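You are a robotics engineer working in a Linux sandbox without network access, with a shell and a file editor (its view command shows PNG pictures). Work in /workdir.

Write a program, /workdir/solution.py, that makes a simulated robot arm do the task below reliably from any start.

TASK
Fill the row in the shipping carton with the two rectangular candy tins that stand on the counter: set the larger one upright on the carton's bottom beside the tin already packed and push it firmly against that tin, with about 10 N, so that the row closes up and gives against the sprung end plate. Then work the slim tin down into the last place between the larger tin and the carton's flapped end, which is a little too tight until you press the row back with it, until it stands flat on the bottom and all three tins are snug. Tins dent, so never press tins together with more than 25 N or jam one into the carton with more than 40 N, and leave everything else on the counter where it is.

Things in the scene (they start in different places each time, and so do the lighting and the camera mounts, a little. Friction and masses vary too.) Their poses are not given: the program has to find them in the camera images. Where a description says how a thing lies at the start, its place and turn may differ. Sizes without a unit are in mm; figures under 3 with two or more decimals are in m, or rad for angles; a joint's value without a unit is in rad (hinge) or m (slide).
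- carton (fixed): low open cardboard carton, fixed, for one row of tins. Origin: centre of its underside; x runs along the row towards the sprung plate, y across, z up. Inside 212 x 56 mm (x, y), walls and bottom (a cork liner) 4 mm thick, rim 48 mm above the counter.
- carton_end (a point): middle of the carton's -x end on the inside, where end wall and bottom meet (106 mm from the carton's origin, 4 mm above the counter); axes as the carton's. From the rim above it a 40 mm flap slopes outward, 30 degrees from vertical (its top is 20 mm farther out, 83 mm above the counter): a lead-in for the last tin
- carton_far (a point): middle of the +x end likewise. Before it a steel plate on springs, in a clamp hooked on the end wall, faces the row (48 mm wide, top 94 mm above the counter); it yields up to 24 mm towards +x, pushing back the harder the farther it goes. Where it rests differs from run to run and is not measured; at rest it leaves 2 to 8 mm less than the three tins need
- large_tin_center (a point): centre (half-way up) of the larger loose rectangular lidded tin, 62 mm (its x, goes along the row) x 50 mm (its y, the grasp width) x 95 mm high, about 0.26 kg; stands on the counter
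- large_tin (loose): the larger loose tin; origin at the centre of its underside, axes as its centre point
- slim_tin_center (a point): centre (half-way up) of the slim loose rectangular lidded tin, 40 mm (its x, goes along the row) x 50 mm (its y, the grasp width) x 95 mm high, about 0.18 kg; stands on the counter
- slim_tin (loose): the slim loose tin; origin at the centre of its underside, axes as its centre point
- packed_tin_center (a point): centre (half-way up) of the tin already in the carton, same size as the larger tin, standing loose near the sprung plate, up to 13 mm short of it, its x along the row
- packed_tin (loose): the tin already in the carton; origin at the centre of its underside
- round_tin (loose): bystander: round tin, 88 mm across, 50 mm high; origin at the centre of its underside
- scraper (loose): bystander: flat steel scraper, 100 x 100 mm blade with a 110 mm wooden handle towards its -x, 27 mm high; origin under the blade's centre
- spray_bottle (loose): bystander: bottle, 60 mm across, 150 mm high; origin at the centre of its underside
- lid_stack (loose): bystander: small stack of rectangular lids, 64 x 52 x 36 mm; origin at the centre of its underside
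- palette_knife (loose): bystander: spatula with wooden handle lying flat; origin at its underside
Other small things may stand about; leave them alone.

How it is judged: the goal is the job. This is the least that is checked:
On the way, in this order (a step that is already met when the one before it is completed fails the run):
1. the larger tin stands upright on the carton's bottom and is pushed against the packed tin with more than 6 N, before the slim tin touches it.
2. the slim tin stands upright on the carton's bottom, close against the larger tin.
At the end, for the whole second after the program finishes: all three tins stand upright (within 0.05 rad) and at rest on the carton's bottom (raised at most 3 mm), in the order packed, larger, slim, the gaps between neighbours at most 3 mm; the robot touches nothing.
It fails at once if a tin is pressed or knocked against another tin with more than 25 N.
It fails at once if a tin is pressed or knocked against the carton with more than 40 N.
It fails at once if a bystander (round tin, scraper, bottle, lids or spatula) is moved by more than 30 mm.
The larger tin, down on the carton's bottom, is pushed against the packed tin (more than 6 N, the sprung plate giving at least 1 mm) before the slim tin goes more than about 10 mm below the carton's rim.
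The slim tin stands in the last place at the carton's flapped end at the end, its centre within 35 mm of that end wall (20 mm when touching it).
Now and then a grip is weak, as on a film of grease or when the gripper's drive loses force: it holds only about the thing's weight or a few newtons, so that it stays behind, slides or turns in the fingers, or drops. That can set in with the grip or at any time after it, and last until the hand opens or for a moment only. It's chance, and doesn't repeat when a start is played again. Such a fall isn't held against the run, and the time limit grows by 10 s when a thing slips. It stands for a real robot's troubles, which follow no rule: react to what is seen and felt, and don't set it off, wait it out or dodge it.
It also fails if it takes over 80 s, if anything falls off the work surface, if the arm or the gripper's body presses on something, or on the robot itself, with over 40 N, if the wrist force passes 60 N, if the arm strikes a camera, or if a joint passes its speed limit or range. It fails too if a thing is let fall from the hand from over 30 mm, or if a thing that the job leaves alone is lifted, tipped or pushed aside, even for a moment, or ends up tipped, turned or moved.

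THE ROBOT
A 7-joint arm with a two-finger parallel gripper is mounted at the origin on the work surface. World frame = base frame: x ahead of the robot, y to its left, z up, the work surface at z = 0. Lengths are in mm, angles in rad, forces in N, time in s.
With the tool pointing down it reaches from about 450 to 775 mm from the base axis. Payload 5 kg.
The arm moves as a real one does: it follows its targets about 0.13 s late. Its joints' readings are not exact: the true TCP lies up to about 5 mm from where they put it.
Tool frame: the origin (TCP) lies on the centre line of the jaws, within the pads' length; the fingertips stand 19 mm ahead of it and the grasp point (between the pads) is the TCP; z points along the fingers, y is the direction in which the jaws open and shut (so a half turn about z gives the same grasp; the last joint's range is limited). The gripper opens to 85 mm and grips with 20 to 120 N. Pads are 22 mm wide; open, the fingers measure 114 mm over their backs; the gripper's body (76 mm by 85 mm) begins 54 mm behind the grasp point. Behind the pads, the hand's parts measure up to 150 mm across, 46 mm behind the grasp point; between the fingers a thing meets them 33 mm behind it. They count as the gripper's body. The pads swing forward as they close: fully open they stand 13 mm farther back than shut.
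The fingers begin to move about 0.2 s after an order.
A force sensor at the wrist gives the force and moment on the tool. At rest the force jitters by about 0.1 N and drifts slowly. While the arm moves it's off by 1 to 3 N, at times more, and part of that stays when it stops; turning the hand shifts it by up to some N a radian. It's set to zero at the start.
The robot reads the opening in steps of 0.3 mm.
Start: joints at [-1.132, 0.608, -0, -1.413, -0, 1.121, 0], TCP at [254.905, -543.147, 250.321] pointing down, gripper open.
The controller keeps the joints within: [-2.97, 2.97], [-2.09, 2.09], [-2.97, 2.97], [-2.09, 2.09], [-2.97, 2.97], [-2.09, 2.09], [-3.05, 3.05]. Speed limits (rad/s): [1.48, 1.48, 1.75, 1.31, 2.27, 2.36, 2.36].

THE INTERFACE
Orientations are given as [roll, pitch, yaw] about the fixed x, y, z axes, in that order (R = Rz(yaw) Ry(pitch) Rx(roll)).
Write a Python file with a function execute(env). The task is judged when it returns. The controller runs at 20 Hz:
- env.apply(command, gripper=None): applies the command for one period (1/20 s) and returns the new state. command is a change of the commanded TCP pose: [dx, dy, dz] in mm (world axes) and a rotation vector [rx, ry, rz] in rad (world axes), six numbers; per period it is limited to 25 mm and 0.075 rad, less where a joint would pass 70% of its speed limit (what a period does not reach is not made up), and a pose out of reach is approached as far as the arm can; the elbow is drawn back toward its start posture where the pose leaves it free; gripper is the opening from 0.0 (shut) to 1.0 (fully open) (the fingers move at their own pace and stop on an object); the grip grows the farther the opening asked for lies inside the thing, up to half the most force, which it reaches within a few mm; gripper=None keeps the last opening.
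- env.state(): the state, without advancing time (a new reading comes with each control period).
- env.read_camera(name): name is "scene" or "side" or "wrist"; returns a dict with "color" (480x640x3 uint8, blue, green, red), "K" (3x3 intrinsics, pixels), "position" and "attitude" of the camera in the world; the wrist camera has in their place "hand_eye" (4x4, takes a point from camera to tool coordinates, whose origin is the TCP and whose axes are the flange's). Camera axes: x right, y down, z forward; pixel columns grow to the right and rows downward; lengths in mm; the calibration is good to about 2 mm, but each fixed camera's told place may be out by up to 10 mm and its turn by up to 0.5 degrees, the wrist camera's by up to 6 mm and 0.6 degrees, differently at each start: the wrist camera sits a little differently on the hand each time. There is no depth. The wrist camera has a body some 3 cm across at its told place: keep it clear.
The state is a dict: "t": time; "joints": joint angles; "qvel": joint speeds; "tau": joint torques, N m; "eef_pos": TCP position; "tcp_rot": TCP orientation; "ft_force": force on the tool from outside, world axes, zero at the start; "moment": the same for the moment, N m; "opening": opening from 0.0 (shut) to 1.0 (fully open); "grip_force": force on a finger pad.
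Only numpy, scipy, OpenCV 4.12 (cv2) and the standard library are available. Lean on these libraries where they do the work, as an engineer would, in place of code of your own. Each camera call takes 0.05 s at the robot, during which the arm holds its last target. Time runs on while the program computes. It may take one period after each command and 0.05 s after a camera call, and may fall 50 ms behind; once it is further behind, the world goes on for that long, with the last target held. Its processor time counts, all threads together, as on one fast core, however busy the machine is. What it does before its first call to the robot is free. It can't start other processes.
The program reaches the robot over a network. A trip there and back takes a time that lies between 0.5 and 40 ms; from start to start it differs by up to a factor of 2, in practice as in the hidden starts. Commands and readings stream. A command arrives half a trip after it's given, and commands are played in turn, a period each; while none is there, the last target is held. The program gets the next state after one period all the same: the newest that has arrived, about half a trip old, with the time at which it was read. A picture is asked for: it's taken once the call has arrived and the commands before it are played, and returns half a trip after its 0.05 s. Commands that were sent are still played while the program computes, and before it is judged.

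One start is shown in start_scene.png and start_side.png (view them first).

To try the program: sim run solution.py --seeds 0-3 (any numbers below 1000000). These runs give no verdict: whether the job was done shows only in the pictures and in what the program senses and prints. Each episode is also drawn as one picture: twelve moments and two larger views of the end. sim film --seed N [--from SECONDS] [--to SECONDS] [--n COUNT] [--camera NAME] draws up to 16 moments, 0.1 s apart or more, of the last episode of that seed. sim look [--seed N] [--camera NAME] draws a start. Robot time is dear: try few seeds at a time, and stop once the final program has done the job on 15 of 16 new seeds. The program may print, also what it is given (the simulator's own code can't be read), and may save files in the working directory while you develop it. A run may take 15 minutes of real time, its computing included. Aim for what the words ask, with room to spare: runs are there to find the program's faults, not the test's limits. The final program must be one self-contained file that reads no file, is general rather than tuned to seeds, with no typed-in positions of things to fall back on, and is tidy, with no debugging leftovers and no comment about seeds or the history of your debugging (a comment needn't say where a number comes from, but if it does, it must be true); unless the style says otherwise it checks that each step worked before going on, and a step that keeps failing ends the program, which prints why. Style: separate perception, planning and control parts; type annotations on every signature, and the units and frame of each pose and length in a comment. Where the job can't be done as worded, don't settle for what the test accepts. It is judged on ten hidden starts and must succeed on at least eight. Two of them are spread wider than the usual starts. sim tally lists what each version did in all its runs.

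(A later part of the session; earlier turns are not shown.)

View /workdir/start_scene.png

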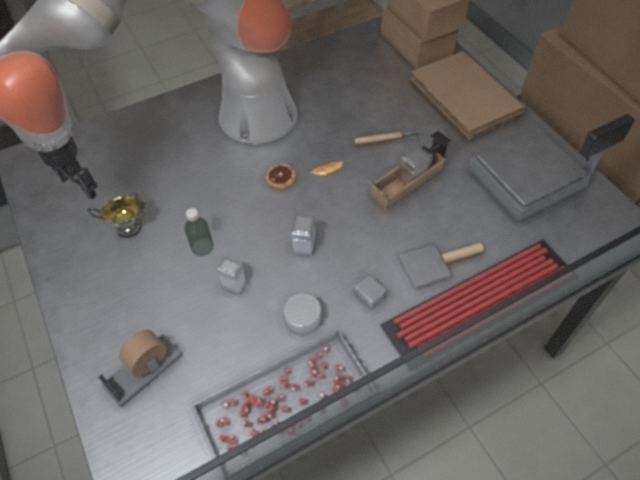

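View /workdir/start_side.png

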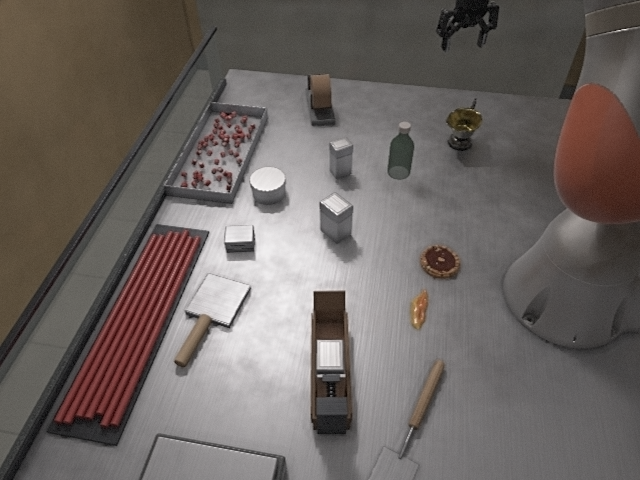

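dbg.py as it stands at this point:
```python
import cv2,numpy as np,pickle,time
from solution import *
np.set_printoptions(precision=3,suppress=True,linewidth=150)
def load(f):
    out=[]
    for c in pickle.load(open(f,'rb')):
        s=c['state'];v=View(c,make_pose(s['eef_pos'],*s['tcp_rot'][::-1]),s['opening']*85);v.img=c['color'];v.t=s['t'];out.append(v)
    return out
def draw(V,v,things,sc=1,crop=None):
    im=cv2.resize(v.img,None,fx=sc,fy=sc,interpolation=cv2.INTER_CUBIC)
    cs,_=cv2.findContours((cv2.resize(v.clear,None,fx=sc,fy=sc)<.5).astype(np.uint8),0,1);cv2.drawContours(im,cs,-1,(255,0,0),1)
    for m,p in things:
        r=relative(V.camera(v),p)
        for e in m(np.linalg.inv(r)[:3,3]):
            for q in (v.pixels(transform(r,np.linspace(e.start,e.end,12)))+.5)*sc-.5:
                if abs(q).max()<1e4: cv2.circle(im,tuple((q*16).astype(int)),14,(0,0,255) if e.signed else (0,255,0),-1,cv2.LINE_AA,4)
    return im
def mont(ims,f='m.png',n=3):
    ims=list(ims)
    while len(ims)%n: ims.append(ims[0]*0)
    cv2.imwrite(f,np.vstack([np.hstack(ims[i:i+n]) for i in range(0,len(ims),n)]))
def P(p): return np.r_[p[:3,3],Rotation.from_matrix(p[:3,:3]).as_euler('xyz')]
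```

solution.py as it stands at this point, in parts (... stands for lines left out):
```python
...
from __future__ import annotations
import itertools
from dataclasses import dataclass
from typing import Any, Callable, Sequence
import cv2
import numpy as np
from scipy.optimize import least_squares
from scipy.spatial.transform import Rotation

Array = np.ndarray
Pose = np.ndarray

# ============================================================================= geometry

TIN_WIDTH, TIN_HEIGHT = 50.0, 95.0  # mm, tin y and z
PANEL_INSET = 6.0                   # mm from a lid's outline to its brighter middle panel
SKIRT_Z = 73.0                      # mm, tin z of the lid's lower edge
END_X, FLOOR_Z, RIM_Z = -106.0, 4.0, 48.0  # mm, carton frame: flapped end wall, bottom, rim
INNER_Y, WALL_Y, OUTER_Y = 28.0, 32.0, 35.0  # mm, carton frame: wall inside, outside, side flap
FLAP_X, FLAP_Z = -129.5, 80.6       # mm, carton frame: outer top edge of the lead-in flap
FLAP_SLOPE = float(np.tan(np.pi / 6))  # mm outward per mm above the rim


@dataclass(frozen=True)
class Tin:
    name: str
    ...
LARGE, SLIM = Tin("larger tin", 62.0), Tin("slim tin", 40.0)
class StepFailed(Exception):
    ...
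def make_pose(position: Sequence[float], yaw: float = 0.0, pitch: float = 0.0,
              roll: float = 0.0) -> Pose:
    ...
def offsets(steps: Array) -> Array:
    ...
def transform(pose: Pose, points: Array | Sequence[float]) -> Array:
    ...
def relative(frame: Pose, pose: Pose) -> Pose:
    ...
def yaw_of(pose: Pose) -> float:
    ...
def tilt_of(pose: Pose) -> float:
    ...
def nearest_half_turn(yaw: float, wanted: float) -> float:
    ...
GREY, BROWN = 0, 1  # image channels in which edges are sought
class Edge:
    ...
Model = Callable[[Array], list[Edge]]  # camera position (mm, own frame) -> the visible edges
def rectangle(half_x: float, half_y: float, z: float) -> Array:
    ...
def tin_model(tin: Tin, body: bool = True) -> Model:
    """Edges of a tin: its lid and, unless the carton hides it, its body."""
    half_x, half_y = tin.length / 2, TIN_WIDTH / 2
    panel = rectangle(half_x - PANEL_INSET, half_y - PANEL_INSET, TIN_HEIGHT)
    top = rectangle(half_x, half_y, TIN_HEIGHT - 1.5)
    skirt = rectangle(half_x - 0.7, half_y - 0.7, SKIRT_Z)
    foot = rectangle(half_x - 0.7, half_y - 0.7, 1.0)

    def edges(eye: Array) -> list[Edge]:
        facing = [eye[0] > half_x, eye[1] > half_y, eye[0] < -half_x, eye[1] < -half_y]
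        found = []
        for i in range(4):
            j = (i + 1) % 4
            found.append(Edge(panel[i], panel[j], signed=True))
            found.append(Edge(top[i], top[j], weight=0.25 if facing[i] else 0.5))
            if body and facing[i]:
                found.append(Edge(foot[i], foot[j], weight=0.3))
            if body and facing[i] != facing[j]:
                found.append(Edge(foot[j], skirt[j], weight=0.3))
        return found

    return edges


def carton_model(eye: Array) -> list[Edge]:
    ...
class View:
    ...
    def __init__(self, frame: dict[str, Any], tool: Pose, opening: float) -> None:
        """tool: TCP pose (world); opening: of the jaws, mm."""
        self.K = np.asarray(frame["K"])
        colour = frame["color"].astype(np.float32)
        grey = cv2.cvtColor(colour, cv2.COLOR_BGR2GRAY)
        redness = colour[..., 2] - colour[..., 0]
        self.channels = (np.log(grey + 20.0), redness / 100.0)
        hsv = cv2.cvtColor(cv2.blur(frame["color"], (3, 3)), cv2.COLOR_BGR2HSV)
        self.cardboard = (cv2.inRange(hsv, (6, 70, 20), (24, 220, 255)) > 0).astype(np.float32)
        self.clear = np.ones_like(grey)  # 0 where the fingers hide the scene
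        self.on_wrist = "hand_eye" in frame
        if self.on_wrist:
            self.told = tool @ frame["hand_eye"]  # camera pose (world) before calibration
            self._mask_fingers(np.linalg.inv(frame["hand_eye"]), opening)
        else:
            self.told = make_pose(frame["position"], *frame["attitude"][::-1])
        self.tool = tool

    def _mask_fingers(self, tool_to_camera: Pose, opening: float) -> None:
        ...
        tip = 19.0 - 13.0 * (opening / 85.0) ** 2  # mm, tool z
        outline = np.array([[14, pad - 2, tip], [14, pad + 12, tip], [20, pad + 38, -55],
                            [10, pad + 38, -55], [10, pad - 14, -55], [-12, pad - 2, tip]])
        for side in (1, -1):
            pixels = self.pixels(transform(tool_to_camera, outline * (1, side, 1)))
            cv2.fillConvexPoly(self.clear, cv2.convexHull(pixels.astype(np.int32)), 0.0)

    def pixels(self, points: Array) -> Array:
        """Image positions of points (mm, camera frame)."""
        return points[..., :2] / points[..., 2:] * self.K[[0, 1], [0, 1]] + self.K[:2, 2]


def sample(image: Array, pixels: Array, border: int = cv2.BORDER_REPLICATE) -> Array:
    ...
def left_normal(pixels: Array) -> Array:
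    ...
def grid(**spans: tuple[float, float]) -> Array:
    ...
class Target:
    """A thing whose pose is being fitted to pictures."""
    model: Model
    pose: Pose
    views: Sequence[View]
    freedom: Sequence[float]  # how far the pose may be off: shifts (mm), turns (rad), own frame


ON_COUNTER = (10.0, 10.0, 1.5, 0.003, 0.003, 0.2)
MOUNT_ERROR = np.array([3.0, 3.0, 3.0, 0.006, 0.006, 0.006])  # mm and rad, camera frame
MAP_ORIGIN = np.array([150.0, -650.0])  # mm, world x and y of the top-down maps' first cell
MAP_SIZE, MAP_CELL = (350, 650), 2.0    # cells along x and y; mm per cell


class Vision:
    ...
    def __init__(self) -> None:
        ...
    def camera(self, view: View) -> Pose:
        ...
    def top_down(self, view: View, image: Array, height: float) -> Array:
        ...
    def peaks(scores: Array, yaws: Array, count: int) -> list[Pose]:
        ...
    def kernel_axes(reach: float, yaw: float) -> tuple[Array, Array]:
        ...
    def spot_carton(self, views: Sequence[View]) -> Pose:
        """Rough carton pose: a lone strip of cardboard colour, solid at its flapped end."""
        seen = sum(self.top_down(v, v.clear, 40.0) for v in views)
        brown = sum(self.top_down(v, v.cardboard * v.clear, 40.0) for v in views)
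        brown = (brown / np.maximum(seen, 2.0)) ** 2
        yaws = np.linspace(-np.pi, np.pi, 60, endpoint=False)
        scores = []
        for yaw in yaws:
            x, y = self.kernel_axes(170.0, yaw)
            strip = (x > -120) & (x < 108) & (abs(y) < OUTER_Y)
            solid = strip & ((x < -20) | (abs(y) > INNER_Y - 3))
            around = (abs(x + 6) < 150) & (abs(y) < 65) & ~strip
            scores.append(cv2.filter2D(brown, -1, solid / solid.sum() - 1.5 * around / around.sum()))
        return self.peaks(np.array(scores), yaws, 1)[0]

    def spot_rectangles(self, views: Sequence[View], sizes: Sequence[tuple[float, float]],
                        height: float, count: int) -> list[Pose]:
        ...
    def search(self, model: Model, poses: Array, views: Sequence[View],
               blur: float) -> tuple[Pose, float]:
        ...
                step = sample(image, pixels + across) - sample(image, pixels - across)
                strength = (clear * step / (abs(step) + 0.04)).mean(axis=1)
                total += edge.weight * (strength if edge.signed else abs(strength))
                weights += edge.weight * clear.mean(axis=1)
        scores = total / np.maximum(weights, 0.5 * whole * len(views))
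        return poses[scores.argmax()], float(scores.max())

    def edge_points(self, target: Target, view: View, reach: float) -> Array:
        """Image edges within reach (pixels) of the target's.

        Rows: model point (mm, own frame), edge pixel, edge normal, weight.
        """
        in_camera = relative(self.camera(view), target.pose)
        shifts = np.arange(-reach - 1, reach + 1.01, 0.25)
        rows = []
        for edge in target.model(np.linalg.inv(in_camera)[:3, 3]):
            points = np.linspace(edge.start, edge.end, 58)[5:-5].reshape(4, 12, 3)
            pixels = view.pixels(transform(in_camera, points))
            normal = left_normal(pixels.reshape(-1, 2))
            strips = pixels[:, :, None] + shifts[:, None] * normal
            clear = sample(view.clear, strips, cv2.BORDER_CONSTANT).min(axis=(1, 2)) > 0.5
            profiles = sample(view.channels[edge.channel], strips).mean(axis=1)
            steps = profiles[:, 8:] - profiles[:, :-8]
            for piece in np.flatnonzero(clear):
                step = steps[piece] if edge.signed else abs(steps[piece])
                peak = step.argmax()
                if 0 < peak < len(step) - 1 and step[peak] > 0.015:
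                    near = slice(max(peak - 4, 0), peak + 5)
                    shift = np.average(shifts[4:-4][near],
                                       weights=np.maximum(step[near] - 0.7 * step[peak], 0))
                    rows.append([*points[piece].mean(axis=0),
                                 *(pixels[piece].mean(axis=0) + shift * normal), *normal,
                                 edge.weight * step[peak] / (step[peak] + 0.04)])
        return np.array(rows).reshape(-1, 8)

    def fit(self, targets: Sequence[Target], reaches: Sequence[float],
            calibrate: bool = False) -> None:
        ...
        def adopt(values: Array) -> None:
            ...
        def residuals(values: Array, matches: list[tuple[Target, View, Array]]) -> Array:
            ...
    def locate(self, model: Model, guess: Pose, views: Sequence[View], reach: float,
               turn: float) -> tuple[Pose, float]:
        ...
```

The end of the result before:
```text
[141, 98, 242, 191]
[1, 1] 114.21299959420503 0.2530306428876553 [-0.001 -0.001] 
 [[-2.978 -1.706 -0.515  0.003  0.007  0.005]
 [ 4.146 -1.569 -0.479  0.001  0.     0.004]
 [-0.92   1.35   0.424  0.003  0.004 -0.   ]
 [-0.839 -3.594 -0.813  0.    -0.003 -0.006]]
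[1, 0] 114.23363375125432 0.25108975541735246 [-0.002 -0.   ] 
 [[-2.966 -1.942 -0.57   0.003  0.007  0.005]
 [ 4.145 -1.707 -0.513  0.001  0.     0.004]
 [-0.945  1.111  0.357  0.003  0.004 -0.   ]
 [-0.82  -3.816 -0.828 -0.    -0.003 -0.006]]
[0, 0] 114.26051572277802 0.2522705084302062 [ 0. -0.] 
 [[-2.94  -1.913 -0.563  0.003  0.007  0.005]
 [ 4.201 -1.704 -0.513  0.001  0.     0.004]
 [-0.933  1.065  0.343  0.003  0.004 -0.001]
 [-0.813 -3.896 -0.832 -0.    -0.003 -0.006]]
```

```bash
cd /workdir; cat > t5.py <<'E'
from dbg import *
mts=np.load('mounts.npy');ims=[]
def rect(V,v,pose,hx,hy,s):
    y,x=np.mgrid[-hy*s:hy*s,-hx*s:hx*s]/s
    px=v.pixels(transform(relative(V.camera(v),pose),np.stack([x,-y,0*x],-1))).astype(np.float32)
    im=cv2.remap(v.img,px,None,cv2.INTER_CUBIC);im=cv2.normalize(im,None,0,255,cv2.NORM_MINMAX);return im
def V_(k):
    V=Vision();V.mount=offsets(mts[k]);return V,load(f'data/p{k}.pkl')
V,vs=V_(2)
for j in (8,9): ims.append(rect(V,vs[j],make_pose([546,-114.5,95],1.69),40,30,8))
for j in (2,9): ims.append(rect(V,vs[j],make_pose([473,-283,95],2.636),40,30,8))
V,vs=V_(0)
for j in (6,): ims.append(rect(V,vs[j],make_pose([495,222,99],1.455),40,30,8))
for j in (8,): ims.append(rect(V,vs[j],make_pose([471,-15,95],2.2),40,30,8))
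top=np.vstack([np.hstack(ims[:3]),np.hstack(ims[3:])])
c=make_pose([493,212,48],1.445)
cv2.imwrite('m.png',top)
cv2.imwrite('m0.png',np.vstack([rect(V,vs[j],c@make_pose([0,0,z]),150,50,5) for j,z in ((5,0),(6,0),(7,0),(7,34))]))
E
python3 t5.py
```

View /workdir/m.png

View /workdir/m0.png

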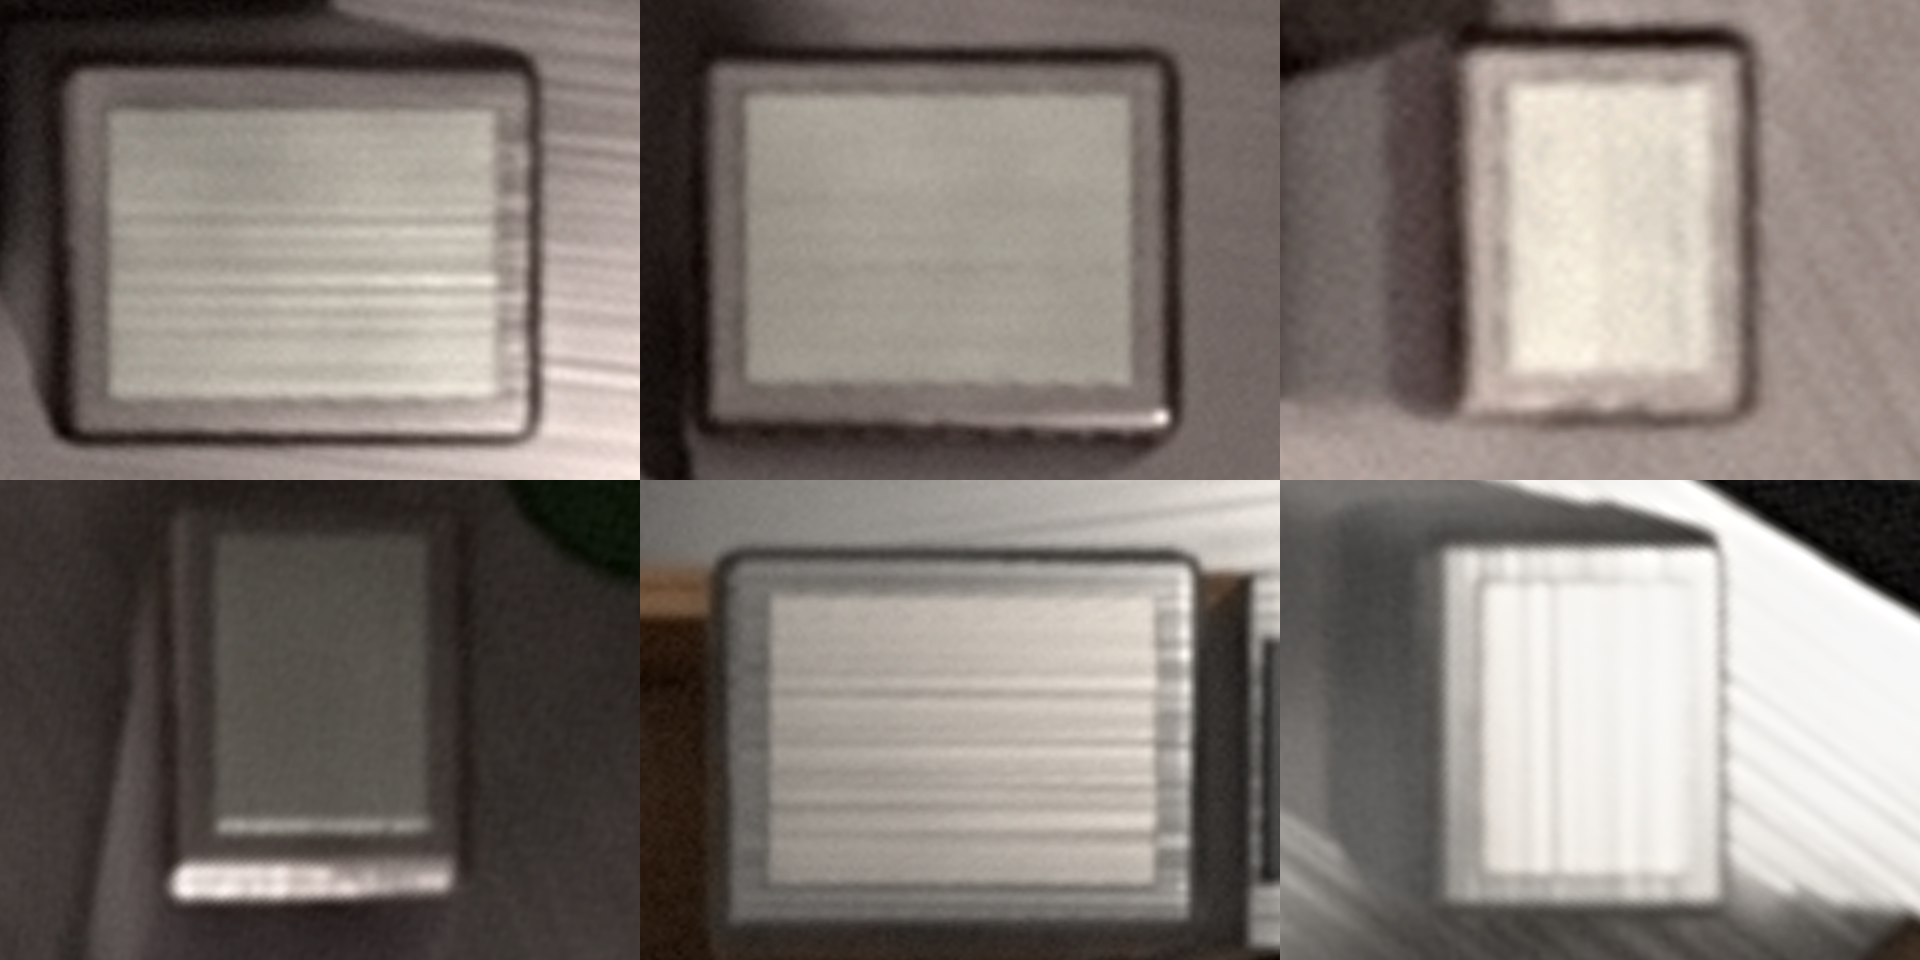

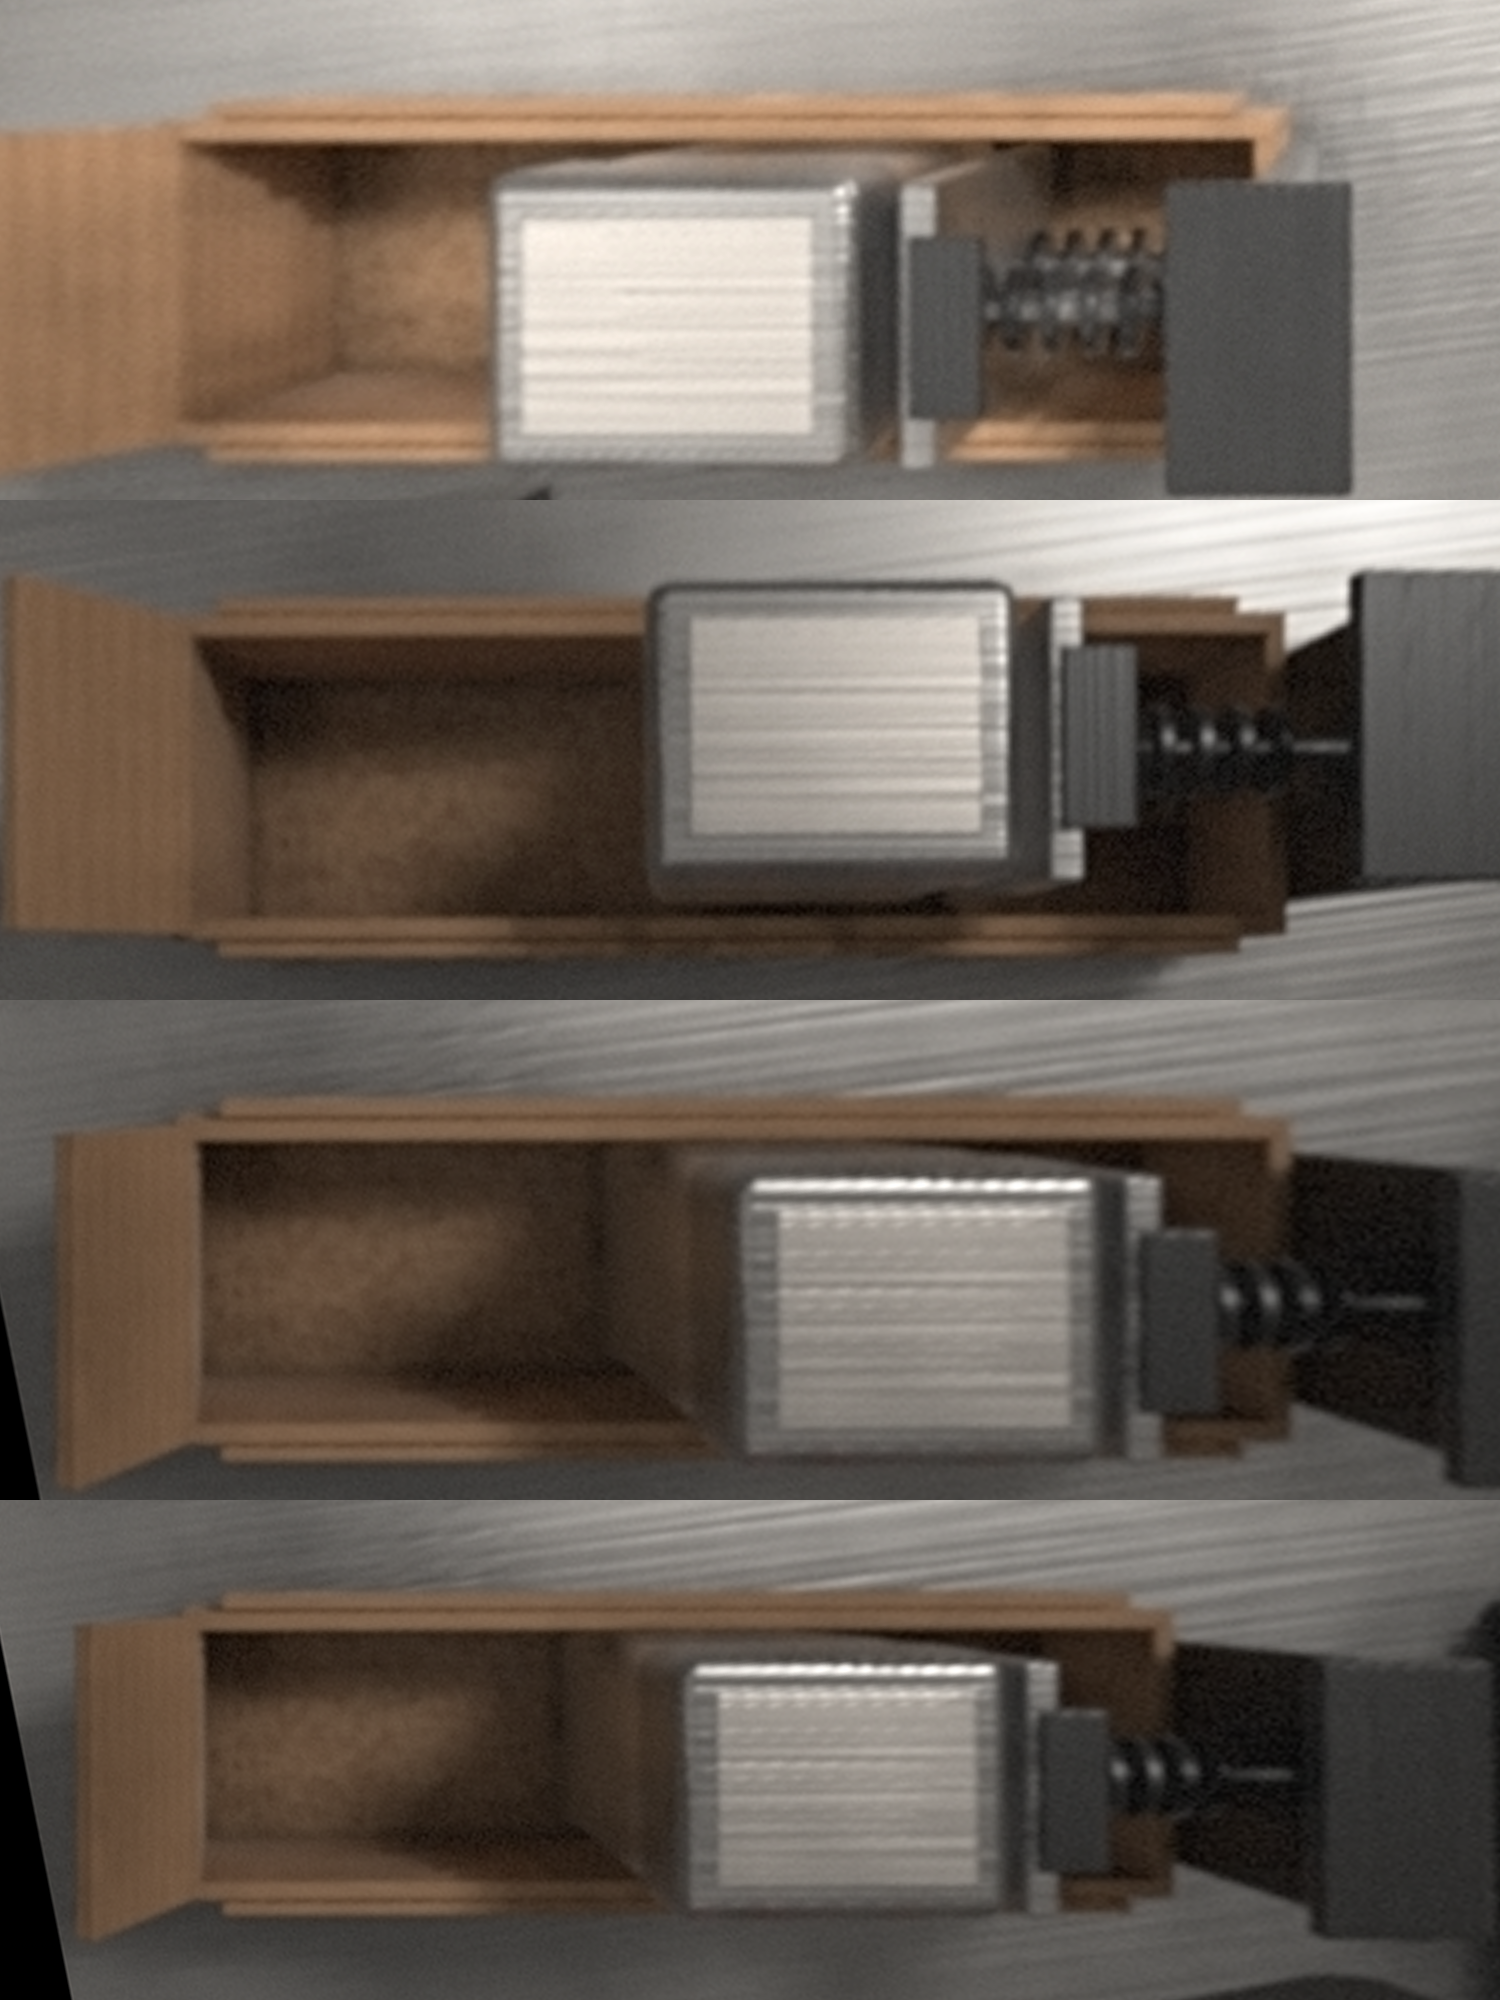

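```bash
cd /workdir; python3 - <<'E'
s=open('part0.py').read()
s=s.replace("PANEL_INSET = 6.0                   # mm from a lid's outline to its brighter middle panel",
"PANEL_INSET = 7.0                   # mm from a lid's outline to its brighter middle panel\nSHOULDER_INSET = 2.0                # mm from a lid's outline to where its rounded edge darkens")
s=s.replace("28.0, 32.0, 35.0","28.0, 32.0, 35.5").replace("-129.5, 80.6","-130.5, 81.0")
open('part0.py','w').write(s)
s=open('part1.py').read()
s=s.replace("top = rectangle(half_x, half_y, TIN_HEIGHT - 1.5)","top = rectangle(half_x - SHOULDER_INSET, half_y - SHOULDER_INSET, TIN_HEIGHT - 0.5)")
s=s.replace("Edge(top[i], top[j], weight=0.25 if facing[i] else 0.5)","Edge(top[i], top[j], signed=True, weight=0.7)")
s=s.replace('''        hsv = cv2.cvtColor(cv2.blur(frame["color"], (3, 3)), cv2.COLOR_BGR2HSV)
        self.cardboard = (cv2.inRange(hsv, (6, 70, 20), (24, 220, 255)) > 0).astype(np.float32)
''','''        self.colour = colour
''')
s=s.replace('''    def pixels(self''','''    def cardboard(self) -> Array:
        """1 where the picture has cardboard's colour, taking the steel counter as neutral."""
        neutral = np.median(self.colour[::8, ::8], axis=(0, 1))
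        balanced = cv2.blur(self.colour, (3, 3)) * (neutral.mean() / neutral)
        hsv = cv2.cvtColor(balanced, cv2.COLOR_BGR2HSV)
        return self.clear * (cv2.inRange(hsv, (12, 0.25, 20), (50, 0.85, 400)) > 0)

    def pixels(self''')
s=s.replace("v.cardboard * v.clear","v.cardboard()")
s=s.replace("strip = (x > -120) & (x < 108)","strip = (x > -135) & (x < 108)").replace("(abs(x + 6) < 150)","(abs(x + 14) < 150)").replace("kernel_axes(170.0","kernel_axes(178.0")
a=s.index("    def edge_points(")
s=s[:a]+'''    def edge_points(self, model: Model, pose: Pose, view: View, reach: float) -> Array:
        """Image edges within reach (pixels) of the model's.

        Rows: model point (mm, own frame), edge pixel, edge normal, weight.
        """
        in_camera = relative(self.camera(view), pose)
        shifts = np.arange(-reach - 1, reach + 1.01, 0.25)
        rows = []
        for edge in model(np.linalg.inv(in_camera)[:3, 3]):
            points = np.linspace(edge.start, edge.end, 58)[5:-5].reshape(4, 12, 3)
            pixels = view.pixels(transform(in_camera, points))
            normal = left_normal(pixels.reshape(-1, 2))
            strips = pixels[:, :, None] + shifts[:, None] * normal
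            clear = sample(view.clear, strips, cv2.BORDER_CONSTANT).min(axis=(1, 2)) > 0.5
            profiles = sample(view.channels[edge.channel], strips).mean(axis=1)
            steps = profiles[:, 8:] - profiles[:, :-8]
            for piece in np.flatnonzero(clear):
                step = steps[piece] if edge.signed else abs(steps[piece])
                peak = step.argmax()
                if 0 < peak < len(step) - 1 and step[peak] > 0.015:
                    near = slice(max(peak - 4, 0), peak + 5)
                    shift = np.average(shifts[4:-4][near],
                                       weights=np.maximum(step[near] - 0.7 * step[peak], 0))
                    rows.append([*points[piece].mean(axis=0),
                                 *(pixels[piece].mean(axis=0) + shift * normal), *normal,
                                 edge.weight * step[peak] / (step[peak] + 0.04)])
        return np.array(rows).reshape(-1, 8)

    def fit(self, targets: Sequence[Target], reaches: Sequence[float],
            sightings: Sequence[Match] = ()) -> None:
        """Refine the targets' poses, one round per reach (pixels).

        Given sightings, edges matched picture by picture, the camera mount is fitted as well.
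        """
        starts = np.array([target.pose for target in targets])
        scales = np.array([target.freedom for target in targets] + [MOUNT_ERROR] * bool(sightings))
        mount = self.mount

        def adopt(values: Array) -> None:
            changes = offsets(values.reshape(-1, 6) * scales)
            for target, start, change in zip(targets, starts, changes):
                target.pose = start @ change
            if sightings:
                self.mount = mount @ changes[-1]

        def residuals(values: Array, matches: Sequence[Match], tolerance: float) -> Array:
            adopt(values)
            parts = [0.5 * values]
            for target, view, rows in matches:
                in_camera = relative(self.camera(view), target.pose)
                miss = view.pixels(transform(in_camera, rows[:, :3])) - rows[:, 3:5]
                miss = (miss * rows[:, 5:7]).sum(axis=1)
                parts.append(1.5 * rows[:, 7] * miss * (1 + (miss / tolerance) ** 2) ** -0.35)
            return np.concatenate(parts)

        def solve(values: Array, matches: Sequence[Match], tolerance: float) -> Array:
            values = least_squares(residuals, values, args=(matches, tolerance),
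                                   max_nfev=15, ftol=1e-3).x
            adopt(values)
            return values

        guess = np.zeros(scales.size)
        if sightings:
            guess = solve(guess, sightings, 3.0)
        for reach in reaches:
            guess = solve(guess, [(t, v, self.edge_points(t.model, t.pose, v, reach))
                                  for t in targets for v in t.views], 0.7)

    def locate(self, model: Model, poses: Array, views: Sequence[View],
               freedom: Sequence[float] = ON_COUNTER, blur: float = 1.5) -> tuple[Pose, float]:
        """The best of the poses (n, 4, 4), refined, and its score."""
        target = Target(model, self.search(model, poses, views, blur)[0], views, freedom)
        self.fit([target], (2 * blur, 2))
        return self.search(model, target.pose[None], views, 1.2)

    def calibrate(self, carton: Pose, views: Sequence[View]) -> tuple[Pose, float]:
        """Fit the camera mount to views of the carton from opposite ends; its pose and score."""
        target = Target(carton_model, carton, views, (20.0, 20.0, 1.5, 0.003, 0.003, 0.2))
        poses = carton @ grid(x=(16, 2), y=(16, 2), rz=(0.04, 0.02))
        sightings = []
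        for view in views:
            seen = self.locate(carton_model, poses, [view], (10, 10, 5, 0.01, 0.01, 0.2), 2.5)[0]
            sightings.append((target, view, self.edge_points(carton_model, seen, view, 2)))
        self.fit([target], (3, 2), sightings)
        return self.search(carton_model, target.pose[None], views, 1.2)

    def standing_tins(self, tin: Tin, views: Sequence[View],
                      free: Callable[[Pose], bool]) -> list[tuple[Pose, float]]:
        """Likely poses of the tin among the free places of the counter, with scores, best first."""
        sizes = [(tin.length - 2 * inset, TIN_WIDTH - 2 * inset)
                 for inset in (SHOULDER_INSET, PANEL_INSET)]
        spots = list(filter(free, self.spot_rectangles(views, sizes, TIN_HEIGHT, 16)))[:4]
        steps = grid(x=(6, 1.5), y=(6, 1.5), rz=(0.1, 0.05))
        found = [self.locate(tin_model(tin), spot @ steps, views) for spot in spots]
        return sorted(found, key=lambda item: -item[1])


'''
s=s.replace('''ON_COUNTER = (''','''Match = tuple[Target, View, Array]  # with the rows of Vision.edge_points
ON_COUNTER = (''')
open('part1.py','w').write(s)
E
cat > part2.py <<'E'
# ============================================================================= planning

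GRASP_DEPTH = 24.0   # mm from the lid down to the TCP
TRAVEL_Z = 195.0     # mm, world z of the empty hand's TCP: the fingers clear the tallest bystander
CARRY_Z = 120.0      # mm, world z of a carried tin's underside
HOVER_Z = 108.0      # mm, carton z of a tin's underside before it is lowered into the row
HELD = make_pose([0, 0, TIN_HEIGHT - GRASP_DEPTH], roll=np.pi)  # a well-held tin, tool frame


def hand_down(position: Sequence[float], yaw: float) -> Pose:
    """TCP pose pointing straight down at a position (mm) in the parent frame."""
    return make_pose(position, yaw, roll=np.pi)


def at_height(pose: Pose, z: float) -> Pose:
    """The same pose at another height (mm, parent frame)."""
    return make_pose([0, 0, z - pose[2, 3]]) @ pose


def bearing(pose: Pose) -> float:
    """Direction (rad) in which the pose lies from the base axis."""
    return float(np.arctan2(pose[1, 3], pose[0, 3]))


def sweep_poses() -> list[Pose]:
    """TCP poses from which the wrist camera covers the counter within the arm's reach."""
    return [hand_down([520.0, y, 400.0], -np.pi / 2) for y in np.linspace(-340.0, 220.0, 5)]


def carton_view_poses(carton: Pose) -> list[Pose]:
    """TCP poses that put the camera over the carton's centre line, the last one as for packing."""
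    return [carton @ hand_down([0.0, -19.0, TRAVEL_Z], np.pi),
            carton @ hand_down([-15.0, 75.0, TRAVEL_Z + 30], -np.pi / 2),
            carton @ hand_down([-65.0, 19.0, TRAVEL_Z], 0.0)]


def facing(tin_pose: Pose, yaw: float) -> Pose:
    """The tin's pose or its half-turned twin, whichever heads nearer to yaw (rad, world)."""
    return tin_pose if np.cos(yaw_of(tin_pose) - yaw) > 0 else tin_pose @ make_pose([0, 0, 0], np.pi)


def over_carton(carton: Pose, pose: Pose) -> bool:
    """Whether the pose's origin lies within the carton's outline, flap and clamp included."""
    x, y = relative(carton, pose)[:2, 3]
    return bool(FLAP_X < x < 130.0 and abs(y) < OUTER_Y + 10)


def path(start: Pose, goal: Pose, speed: float) -> list[Pose]:
    """One TCP pose per period along a straight line, at most speed (mm/s).

    The hand turns the way that keeps the last joint within its range.
    """
    def coordinates(pose: Pose) -> Array:
        roll, pitch, yaw = Rotation.from_matrix(pose[:3, :3]).as_euler("xyz")
        yaw = bearing(pose) + (yaw - bearing(pose) + np.pi) % (2 * np.pi) - np.pi
        return np.r_[pose[:3, 3], yaw, pitch, roll % (2 * np.pi)]

    first = coordinates(start)
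    change = coordinates(goal) - first
    distance, angle = np.linalg.norm(change[:3]), np.linalg.norm(change[3:])
    duration = max(1.5 * distance / speed, 1.5 * angle / TURN_RATE,
                   np.sqrt(6 * distance / ACCELERATION), np.sqrt(6 * angle / TURN_ACCELERATION))
    phase = np.linspace(0, 1, int(duration / PERIOD) + 2)[1:]
    rows = first + np.outer(3 * phase ** 2 - 2 * phase ** 3, change)
    return [make_pose(row[:3], *row[3:]) for row in rows]


# ============================================================================= control

PERIOD = 0.05                              # s
ACCELERATION = 1500.0                      # mm/s^2
TURN_RATE, TURN_ACCELERATION = 1.4, 6.0    # rad/s, rad/s^2
FULL_OPENING, APPROACH_OPENING, GRIP_OPENING = 85.0, 70.0, 38.0  # mm between the pads


class Robot:
    """The arm, gripper and cameras, with the commanded TCP pose kept track of."""

    def __init__(self, env: Any) -> None:
        self.env = env
        self.state = env.state()
        self.target = self.tool  # commanded TCP pose, world

    @property
    def tool(self) -> Pose:
        return make_pose(self.state["eef_pos"], *self.state["tcp_rot"][::-1])

    @property
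    def opening(self) -> float:
        """Distance between the pads, mm."""
        return self.state["opening"] * FULL_OPENING

    @property
    def force(self) -> Array:
        """Force on the tool, N, world axes."""
        return np.asarray(self.state["ft_force"])

    def step(self, pose: Pose, opening: float | None = None) -> None:
        """Command a TCP pose, and an opening (mm), for one period."""
        turn = Rotation.from_matrix(pose[:3, :3] @ self.target[:3, :3].T).as_rotvec()
        command = np.r_[pose[:3, 3] - self.target[:3, 3], turn]
        self.state = self.env.apply(command, None if opening is None else opening / FULL_OPENING)
        self.target = pose

    def wait(self, periods: int) -> Array:
        """Hold still; the mean force (N, world axes) over the last few periods."""
        forces = []
        for _ in range(periods):
            self.step(self.target)
            forces.append(self.force)
        return np.mean(forces[-3:], axis=0)

    def move(self, goal: Pose, speed: float = 400.0,
             stop: Callable[[], bool] | None = None) -> bool:
        """Move the TCP at up to speed (mm/s); False if stop() ended the move early."""
        for pose in path(self.target, goal, speed):
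            self.step(pose)
            if stop is not None and stop():
                self.step(self.tool)
                return False
        return True

    def reach(self, goal: Pose) -> None:
        """Move through free space and come to rest, making up what the speed limits cut off."""
        for _ in range(3):
            self.move(goal)
            self.wait(6)
            miss = relative(goal, self.tool)
            if np.linalg.norm(miss[:3, 3]) < 0.7 and abs(miss[:3, :3] - np.eye(3)).max() < 0.004:
                return
            self.wait(3)
            self.target = self.tool
        raise StepFailed(f"the arm cannot reach {goal[:3, 3].round()}")

    def set_jaws(self, opening: float) -> None:
        """Order an opening (mm) and wait until the fingers have stopped."""
        self.step(self.target, opening)
        self.wait(5)
        for _ in range(15):
            before = self.opening
            self.wait(2)
            if abs(self.opening - before) < 0.2:
                return

    def look(self, camera: str = "wrist") -> View:
        frame = self.env.read_camera(camera)
        self.state = self.env.state()
        return View(frame, self.tool, self.opening)


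E
cat > part3.py <<'E'
def execute(env):
    cv2.setNumThreads(1)
    r=Robot(env);V=Vision()
    side=r.look('side');sweep=[]
    for p in sweep_poses(): r.reach(p);sweep.append(r.look())
    c=V.spot_carton([side]+sweep)
    c,s=V.locate(carton_model,c@grid(x=(21,3),y=(12,3),rz=(.1,.025)),sweep[-2:],blur=2.0);LOG('carton',P(c),s)
    cv=[]
    for p in carton_view_poses(c): r.reach(p);cv.append(r.look())
    c,s=V.calibrate(c,cv+sweep[-2:]);LOG('carton',P(c),s,P(V.mount))
    pk,s=V.locate(tin_model(LARGE,False),c@make_pose([15,0,4])@grid(x=(14,1),y=(3,1),rz=(.06,.03)),cv);LOG('packed',P(relative(c,pk)),s)
    L=V.standing_tins(LARGE,sweep,lambda p:not over_carton(c,p));LOG([(P(p)[[0,1,5]],round(s,2)) for p,s in L])
    S=V.standing_tins(SLIM,sweep,lambda p:not over_carton(c,p) and np.linalg.norm((p-L[0][0])[:2,3])>40);LOG([(P(p)[[0,1,5]],round(s,2)) for p,s in S])
    for tin,p in((LARGE,L[0][0]),(SLIM,S[0][0])):
        p=facing(p,bearing(p)+.7);r.step(r.target,APPROACH_OPENING)
        r.reach(at_height(p@np.linalg.inv(HELD),TRAVEL_Z))
        p,s=V.locate(tin_model(tin),p@grid(x=(8,1),y=(8,1),rz=(.06,.03)),[r.look()]);LOG('close',P(p),s)
        r.move(p@np.linalg.inv(HELD),200);r.set_jaws(GRIP_OPENING)
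        def inhand(n):
            v=r.look();q,s=V.locate(tin_model(tin),v.tool@HELD@grid(x=(5,1),y=(2,1),z=(6,1.5)),[v],(5,3,5,.01,.05,.02),3);h=relative(v.tool,q);LOG(n,P(relative(HELD,h)),round(s,2),r.opening,r.state['grip_force'],r.force,P(relative(c,q)));return h
        inhand('grip');r.move(at_height(r.target,CARRY_Z+71),200)
        x=(END_X+relative(c,pk)[0,3]-31)/2 if tin is LARGE else relative(c,pk)[0,3]-31-23
        r.reach(c@make_pose([x,0,HOVER_Z])@np.linalg.inv(HELD));h=inhand('hover')
        def T(x,z): return c@make_pose([x,0,z])@np.linalg.inv(h)
        def F(): return c[:3,:3].T@(r.force-f0)
        def creep(x,z,dx,dz,done,every=2):
            for i in range(300):
                x+=dx;z+=dz;r.step(T(x,z))
                if i%every==0: LOG(round(x,2),round(z,2),relative(c,r.tool@h)[:3,3],F())
                if done(x,z):break
            for i in range(3): r.wait(2);LOG('  hold',relative(c,r.tool@h)[:3,3],F())
            return x,z
        if tin is LARGE:
            r.move(T(x,10),60);f0=r.wait(7)
            x,z=creep(x,10,0,-.25,lambda x,z:F()[2]>2,4);inhand('down')
            z=relative(c,r.tool@h)[2,3]+.2
            x,z=creep(x,z,.4,0,lambda x,z:F()[0]<-9.5,3);inhand('pushed')
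            x,z=creep(x,z,-.4,0,lambda x,z:F()[0]>-1.5,3)
        else:
            z=RIM_Z+(END_X-(x-20)+3)/FLAP_SLOPE
            r.move(T(x,z),60);f0=r.wait(7)
            x,z=creep(x,z,.3,0,lambda x,z:F()[0]<-18 or x>-84.5,3);h=inhand('pressed')
            x,_,z=relative(c,r.target@h)[:3,3];h=relative(r.target,c@make_pose([x,0,z]))
            x,z=creep(x,z,0,-.4,lambda x,z:F()[2]>15,6);inhand('down')
        r.set_jaws(APPROACH_OPENING);r.reach(at_height(r.target,TRAVEL_Z));v=r.look()
        for t,x in ((LARGE,24),(SLIM,-86),(LARGE,-38)):
            pk,s=V.locate(tin_model(t,False),c@make_pose([x,0,4])@grid(x=(10,1),y=(3,1),rz=(.06,.03)),[v]);LOG('row',P(relative(c,pk)),s)
E
cat > wrap.py <<'E'

import pickle as _pk
np.set_printoptions(precision=3,suppress=True,linewidth=200)
_exec=execute;_E=[None]
def P(p): return np.r_[p[:3,3],Rotation.from_matrix(p[:3,:3]).as_euler('xyz')]
def LOG(*a): print('%.2f'%_E[0].state()['t'],*a)
class _Env:
    def __init__(s,e): s.e=e;s.fr=[];s.st=[]
    def state(s): return s.e.state()
    def apply(s,c,g=None):
        st=s.e.apply(c,g);s.st.append(st);return st
    def read_camera(s,n):
        c=s.e.read_camera(n);s.fr.append(dict(c,state=s.e.state(),name=n));return c
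def execute(env):
    e=_E[0]=_Env(env)
    try: _exec(e)
    finally:
        k=int(e.fr[0]['position'][0]*1000);LOG('saved',k)
        _pk.dump(e.fr,open(f'data/r{k}.pkl','wb'));_pk.dump(e.st,open(f'data/s{k}.pkl','wb'))
E
cat > mk.sh <<'E'
cat part0.py part1.py part2.py part3.py > solution.py; cat solution.py wrap.py > dev.py
E
sh mk.sh; sim run dev.py --seeds 0
```

```text
seed 0: ran (47.41 s, 2.11 s of it while the program computed)
  peaks (forces smoothed over 0.04 s; joint_speed as a share of its limit): {'wrist_N': 35.54, 'joint_speed': 0.69}
  printed:
    7.11 carton [498.919 209.83    0.383  -0.      0.001   1.451] 0.7906264925996678
    12.73 carton [498.173 206.453   0.768  -0.      0.001   1.449] 0.7881544305254938 [-3.42  -1.736  1.037  0.005  0.008  0.005]
    12.73 packed [14.168  2.018  6.116 -0.     0.002  0.009] 0.7897909603443166
    13.30 [(array([ 521.707, -313.379,    0.938]), 0.52), (array([474.537, -17.777,   0.651]), 0.28), (array([512.555, 337.311,   1.437]), 0.13), (array([513.779, 383.139,  -0.03 ]), 0.02)]
    13.76 [(array([472.898, -18.861,   2.208]), 0.72), (array([ 744.331, -231.794,    0.044]), 0.14), (array([765.801, -19.126,   1.543]), 0.13), (array([668.485, 431.049,  -0.017]), 0.12)]
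    15.93 close [ 520.145 -314.487   -0.876   -0.001    0.       0.94 ] 0.5817255173901854
    17.44 grip [-0.446  0.496 -2.283 -0.002 -0.02  -0.009] 0.52 49.07107728337236 63.99790406227112 [-1.548 -1.627  6.037] [-514.692  -84.598   -4.097   -0.003   -0.02    -0.518]
    20.50 hover [ 1.234 -1.241  3.533  0.002 -0.001 -0.003] 0.42 49.07107728337236 63.09196472167969 [-0.839 -2.382 -3.123] [-60.252  -1.159 111.441   0.002  -0.001  -0.003]
    23.45 -61.42 9.75 [-61.452   0.091   9.919] [-0.079  0.126  0.058]
    23.65 -61.42 8.75 [-61.452   0.088   9.289] [-0.604  0.133 -0.062]
    23.85 -61.42 7.75 [-61.454   0.09    8.306] [-0.011 -0.153 -0.192]
    24.05 -61.42 6.75 [-61.455   0.095   7.305] [ 0.123 -0.167 -0.665]
    24.25 -61.42 5.75 [-61.443   0.101   6.307] [ 0.101 -0.611  0.002]
    24.50   hold [-61.531   0.047   5.491] [-4.415  5.259 27.374]
    24.60   hold [-61.523   0.033   5.477] [-4.562  6.119 30.565]
    24.70   hold [-61.515   0.029   5.476] [-4.665  6.454 30.857]
    24.77 down [-3.274  0.102 -1.531 -0.003  0.01  -0.006] 0.3 49.07107728337236 66.00764751434326 [-8.246 -5.937 28.217] [-66.041   1.357   0.41   -0.005   0.011  -0.003]
    24.82 -61.02 5.67 [-61.515   0.033   5.482] [-4.727  6.444 30.308]
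    24.97 -59.82 5.67 [-60.837  -0.079   5.647] [-1.296 -0.039  4.953]
    25.12 -58.62 5.67 [-59.684  -0.008   5.663] [-1.161 -0.152  3.309]
    25.27 -57.42 5.67 [-58.494   0.01    5.672] [-1.305 -0.107  3.176]
    25.42 -56.22 5.67 [-57.306   0.005   5.671] [-0.717 -0.38   3.474]
    25.57 -55.02 5.67 [-56.09    0.      5.679] [-1.231 -0.193  3.406]
    25.72 -53.82 5.67 [-54.896   0.01    5.673] [-0.816  0.335  4.029]
    25.87 -52.62 5.67 [-53.695  -0.001   5.681] [-0.999  0.1    4.067]
    26.02 -51.42 5.67 [-52.499  -0.007   5.677] [-1.017 -0.029  4.4  ]
    26.17 -50.22 5.67 [-51.292  -0.002   5.684] [-1.212 -0.086  3.938]
    26.32 -49.02 5.67 [-50.09   -0.009   5.689] [-1.391  0.087  3.789]
    26.47 -47.82 5.67 [-48.899  -0.001   5.68 ] [-1.453 -0.189  4.065]
    26.62 -46.62 5.67 [-47.744  -0.006   5.684] [-2.09   0.286  4.153]
    26.77 -45.42 5.67 [-46.546  -0.008   5.69 ] [-2.247 -0.162  4.165]
    26.92 -44.22 5.67 [-45.347  -0.008   5.69 ] [-2.043  0.013  4.336]
    27.07 -43.02 5.67 [-44.15   -0.014   5.692] [-1.882 -0.359  4.356]
    27.22 -41.82 5.67 [-43.042   0.017   5.678] [-5.772 -0.095  5.828]
    27.37 -40.62 5.67 [-42.111   0.026   5.68 ] [-6.881  0.181  6.608]
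    27.52 -39.42 5.67 [-40.968   0.044   5.681] [-7.3    0.215  7.877]
    27.67 -38.22 5.67 [-39.841   0.054   5.674] [-8.55   0.97   8.083]
    27.82 -37.02 5.67 [-38.705   0.045   5.69 ] [-9.66   0.818  8.668]
    27.92   hold [-38.045   0.05    5.684] [-9.906  0.928  8.985]
    28.02   hold [-37.814   0.052   5.684] [-10.014   1.247   8.988]
    28.12   hold [-37.774   0.06    5.685] [-10.264   1.363   9.398]
    28.18 pushed [ 0.468  0.604  7.649 -0.001  0.028 -0.008] 0.32 49.07107728337236 63.759416341781616 [ -3.766 -12.221   6.439] [-38.532   1.898   9.802  -0.003   0.029  -0.005]
    28.23 -37.42 5.67 [-37.779   0.064   5.686] [-10.255   1.218   9.285]
    28.38 -38.62 5.67 [-38.083  -0.006   5.667] [-4.488  0.034  5.317]
    28.52 -39.82 5.67 [-39.103   0.02    5.666] [-4.209  0.078  4.749]
    28.68 -41.02 5.67 [-40.249   0.017   5.666] [-3.072 -0.242  4.497]
    28.82 -42.22 5.67 [-41.396   0.022   5.665] [-2.378  0.433  3.805]
    28.98 -43.42 5.67 [-42.549   0.017   5.666] [-1.558  0.006  3.777]
    29.12   hold [-43.464  -0.011   5.679] [ 0.71  -0.226  2.958]
    29.23   hold [-43.686  -0.012   5.681] [0.35 0.14 2.61]
    29.32   hold [-43.717   0.005   5.676] [ 0.52  -0.168  2.963]
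    30.89 row [19.381  2.241  3.578 -0.     0.    -0.002] 0.8226017185702164
    30.89 row [-96.445  -2.329   4.521   0.      0.      0.042] 0.23666380632301504
    30.89 row [-44.496   1.981   2.831  -0.     -0.     -0.001] 0.7862207567777406
    32.80 close [473.7   -19.985  -1.525   0.002   0.001   2.206] 0.674578415476004
    34.32 grip [ 3.801  1.071  5.645 -0.002 -0.016 -0.004] 0.45 49.07107728337236 61.90566301345825 [-0.208 -2.685  5.023] [-225.686   -0.05     3.345   -0.      -0.015    0.753]
    36.53 hover [-5.248  0.658  0.13  -0.    -0.    -0.002] 0.1 38.13354800936768 0.0 [-1.181 -1.947 -0.269] [-103.788    0.658  108.13    -0.      -0.      -0.002]
    37.78 -98.2 74.84 [-98.507   0.004  74.842] [-0.14  -0.016  0.02 ]
    37.93 -97.3 74.84 [-98.028   0.012  74.836] [0.036 0.208 0.046]
    38.08 -96.4 74.84 [-97.167   0.01   74.832] [ 0.229  0.314 -0.017]
    38.23 -95.5 74.84 [-96.267   0.009  74.834] [-0.359 -0.291  0.008]
    38.38 -94.6 74.84 [-95.357   0.017  74.834] [-0.133 -0.417  0.115]
    38.53 -93.7 74.84 [-94.474   0.005  74.836] [ 0.316 -0.13   0.117]
    38.68 -92.8 74.84 [-93.572   0.004  74.836] [ 0.431 -0.206 -0.316]
    38.83 -91.9 74.84 [-92.674  -0.001  74.839] [ 0.182  0.056 -0.225]
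    38.98 -91.0 74.84 [-91.767   0.004  74.839] [ 0.759 -0.254 -0.205]
    39.13 -90.1 74.84 [-90.871   0.004  74.842] [ 0.915  0.275 -0.214]
    39.28 -89.2 74.84 [-89.974   0.     74.837] [ 0.253  0.345 -0.143]
    39.43 -88.3 74.84 [-89.067   0.007  74.837] [0.209 0.03  0.039]
    39.58 -87.4 74.84 [-88.167   0.009  74.832] [ 0.482  0.224 -0.055]
    39.73 -86.5 74.84 [-87.275   0.008  74.832] [0.312 0.019 0.175]
    39.88 -85.6 74.84 [-86.376   0.012  74.833] [0.429 0.102 0.099]
    40.03 -84.7 74.84 [-85.469   0.009  74.836] [ 0.638  0.085 -0.494]
    40.18   hold [-84.636   0.007  74.844] [ 0.58  -0.057 -0.497]
    40.28   hold [-84.492  -0.007  74.841] [ 0.442  0.168 -0.12 ]
    40.38   hold [-84.417   0.008  74.836] [ 0.34   0.045 -0.294]
    40.45 pressed [-0.692  1.242  0.839  0.001  0.007  0.005] 0.1 38.13354800936768 0.0 [-1.324 -1.834 -0.213] [-79.852   0.604  75.546   0.001   0.007   0.007]
    40.50 -79.84 75.15 [-79.85    0.006  75.544] [ 0.313  0.177 -0.21 ]
    40.80 -79.84 72.75 [-79.846   0.006  73.759] [ 0.463  0.294 -0.22 ]
    41.10 -79.84 70.35 [-79.855   0.007  71.362] [0.288 0.364 0.11 ]
    41.40 -79.84 67.95 [-79.847   0.004  68.966] [ 0.142 -0.084 -0.162]
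    41.70 -79.84 65.55 [-79.849   0.007  66.564] [ 0.584  0.138 -0.114]
    42.00 -79.84 63.15 [-79.848   0.012  64.169] [ 0.182 -0.179 -0.06 ]
    42.30 -79.84 60.75 [-79.855   0.008  61.768] [-0.156 -0.091 -0.286]
    42.60 -79.84 58.35 [-79.849   0.009  59.367] [-0.124  0.053  0.015]
    42.90 -79.84 55.95 [-79.848   0.01   56.965] [ 0.657 -0.026 -0.178]
    43.20 -79.84 53.55 [-79.851   0.016  54.561] [ 0.553  0.17  -0.098]
    43.50 -79.84 51.15 [-79.857   0.004  52.167] [ 0.58   0.051 -0.077]
    43.80 -79.84 48.75 [-79.847   0.017  49.761] [0.391 0.324 0.136]
    44.10 -79.84 46.35 [-79.846  -0.117  47.533] [-2.314  1.784 15.623]
    44.20   hold [-79.88   -0.275  47.183] [-4.058  4.297 29.958]
    44.30   hold [-79.9    -0.34   47.096] [-4.866  5.213 33.428]
    44.40   hold [-79.906  -0.359  47.081] [-4.943  5.287 34.05 ]
    44.47 down [ 4.904  2.636 -4.663 -0.001  0.002  0.001] 0.14 38.13354800936768 17.29776492342353 [-7.149 -6.631 34.403] [-74.313   1.637  41.579  -0.001   0.002   0.003]
    46.03 row [19.591  2.238  3.286 -0.001 -0.     0.001] 0.8102497163967014
    46.03 row [-78.155   0.382   3.99    0.     -0.     -0.031] 0.1221233612162987
    46.03 row [-44.271   2.114   3.333  -0.      0.     -0.008] 0.7880204313854641
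    46.03 saved 363478
seed 0 drawn, picture: /workdir/pics/film_6_0.png
1 run
```

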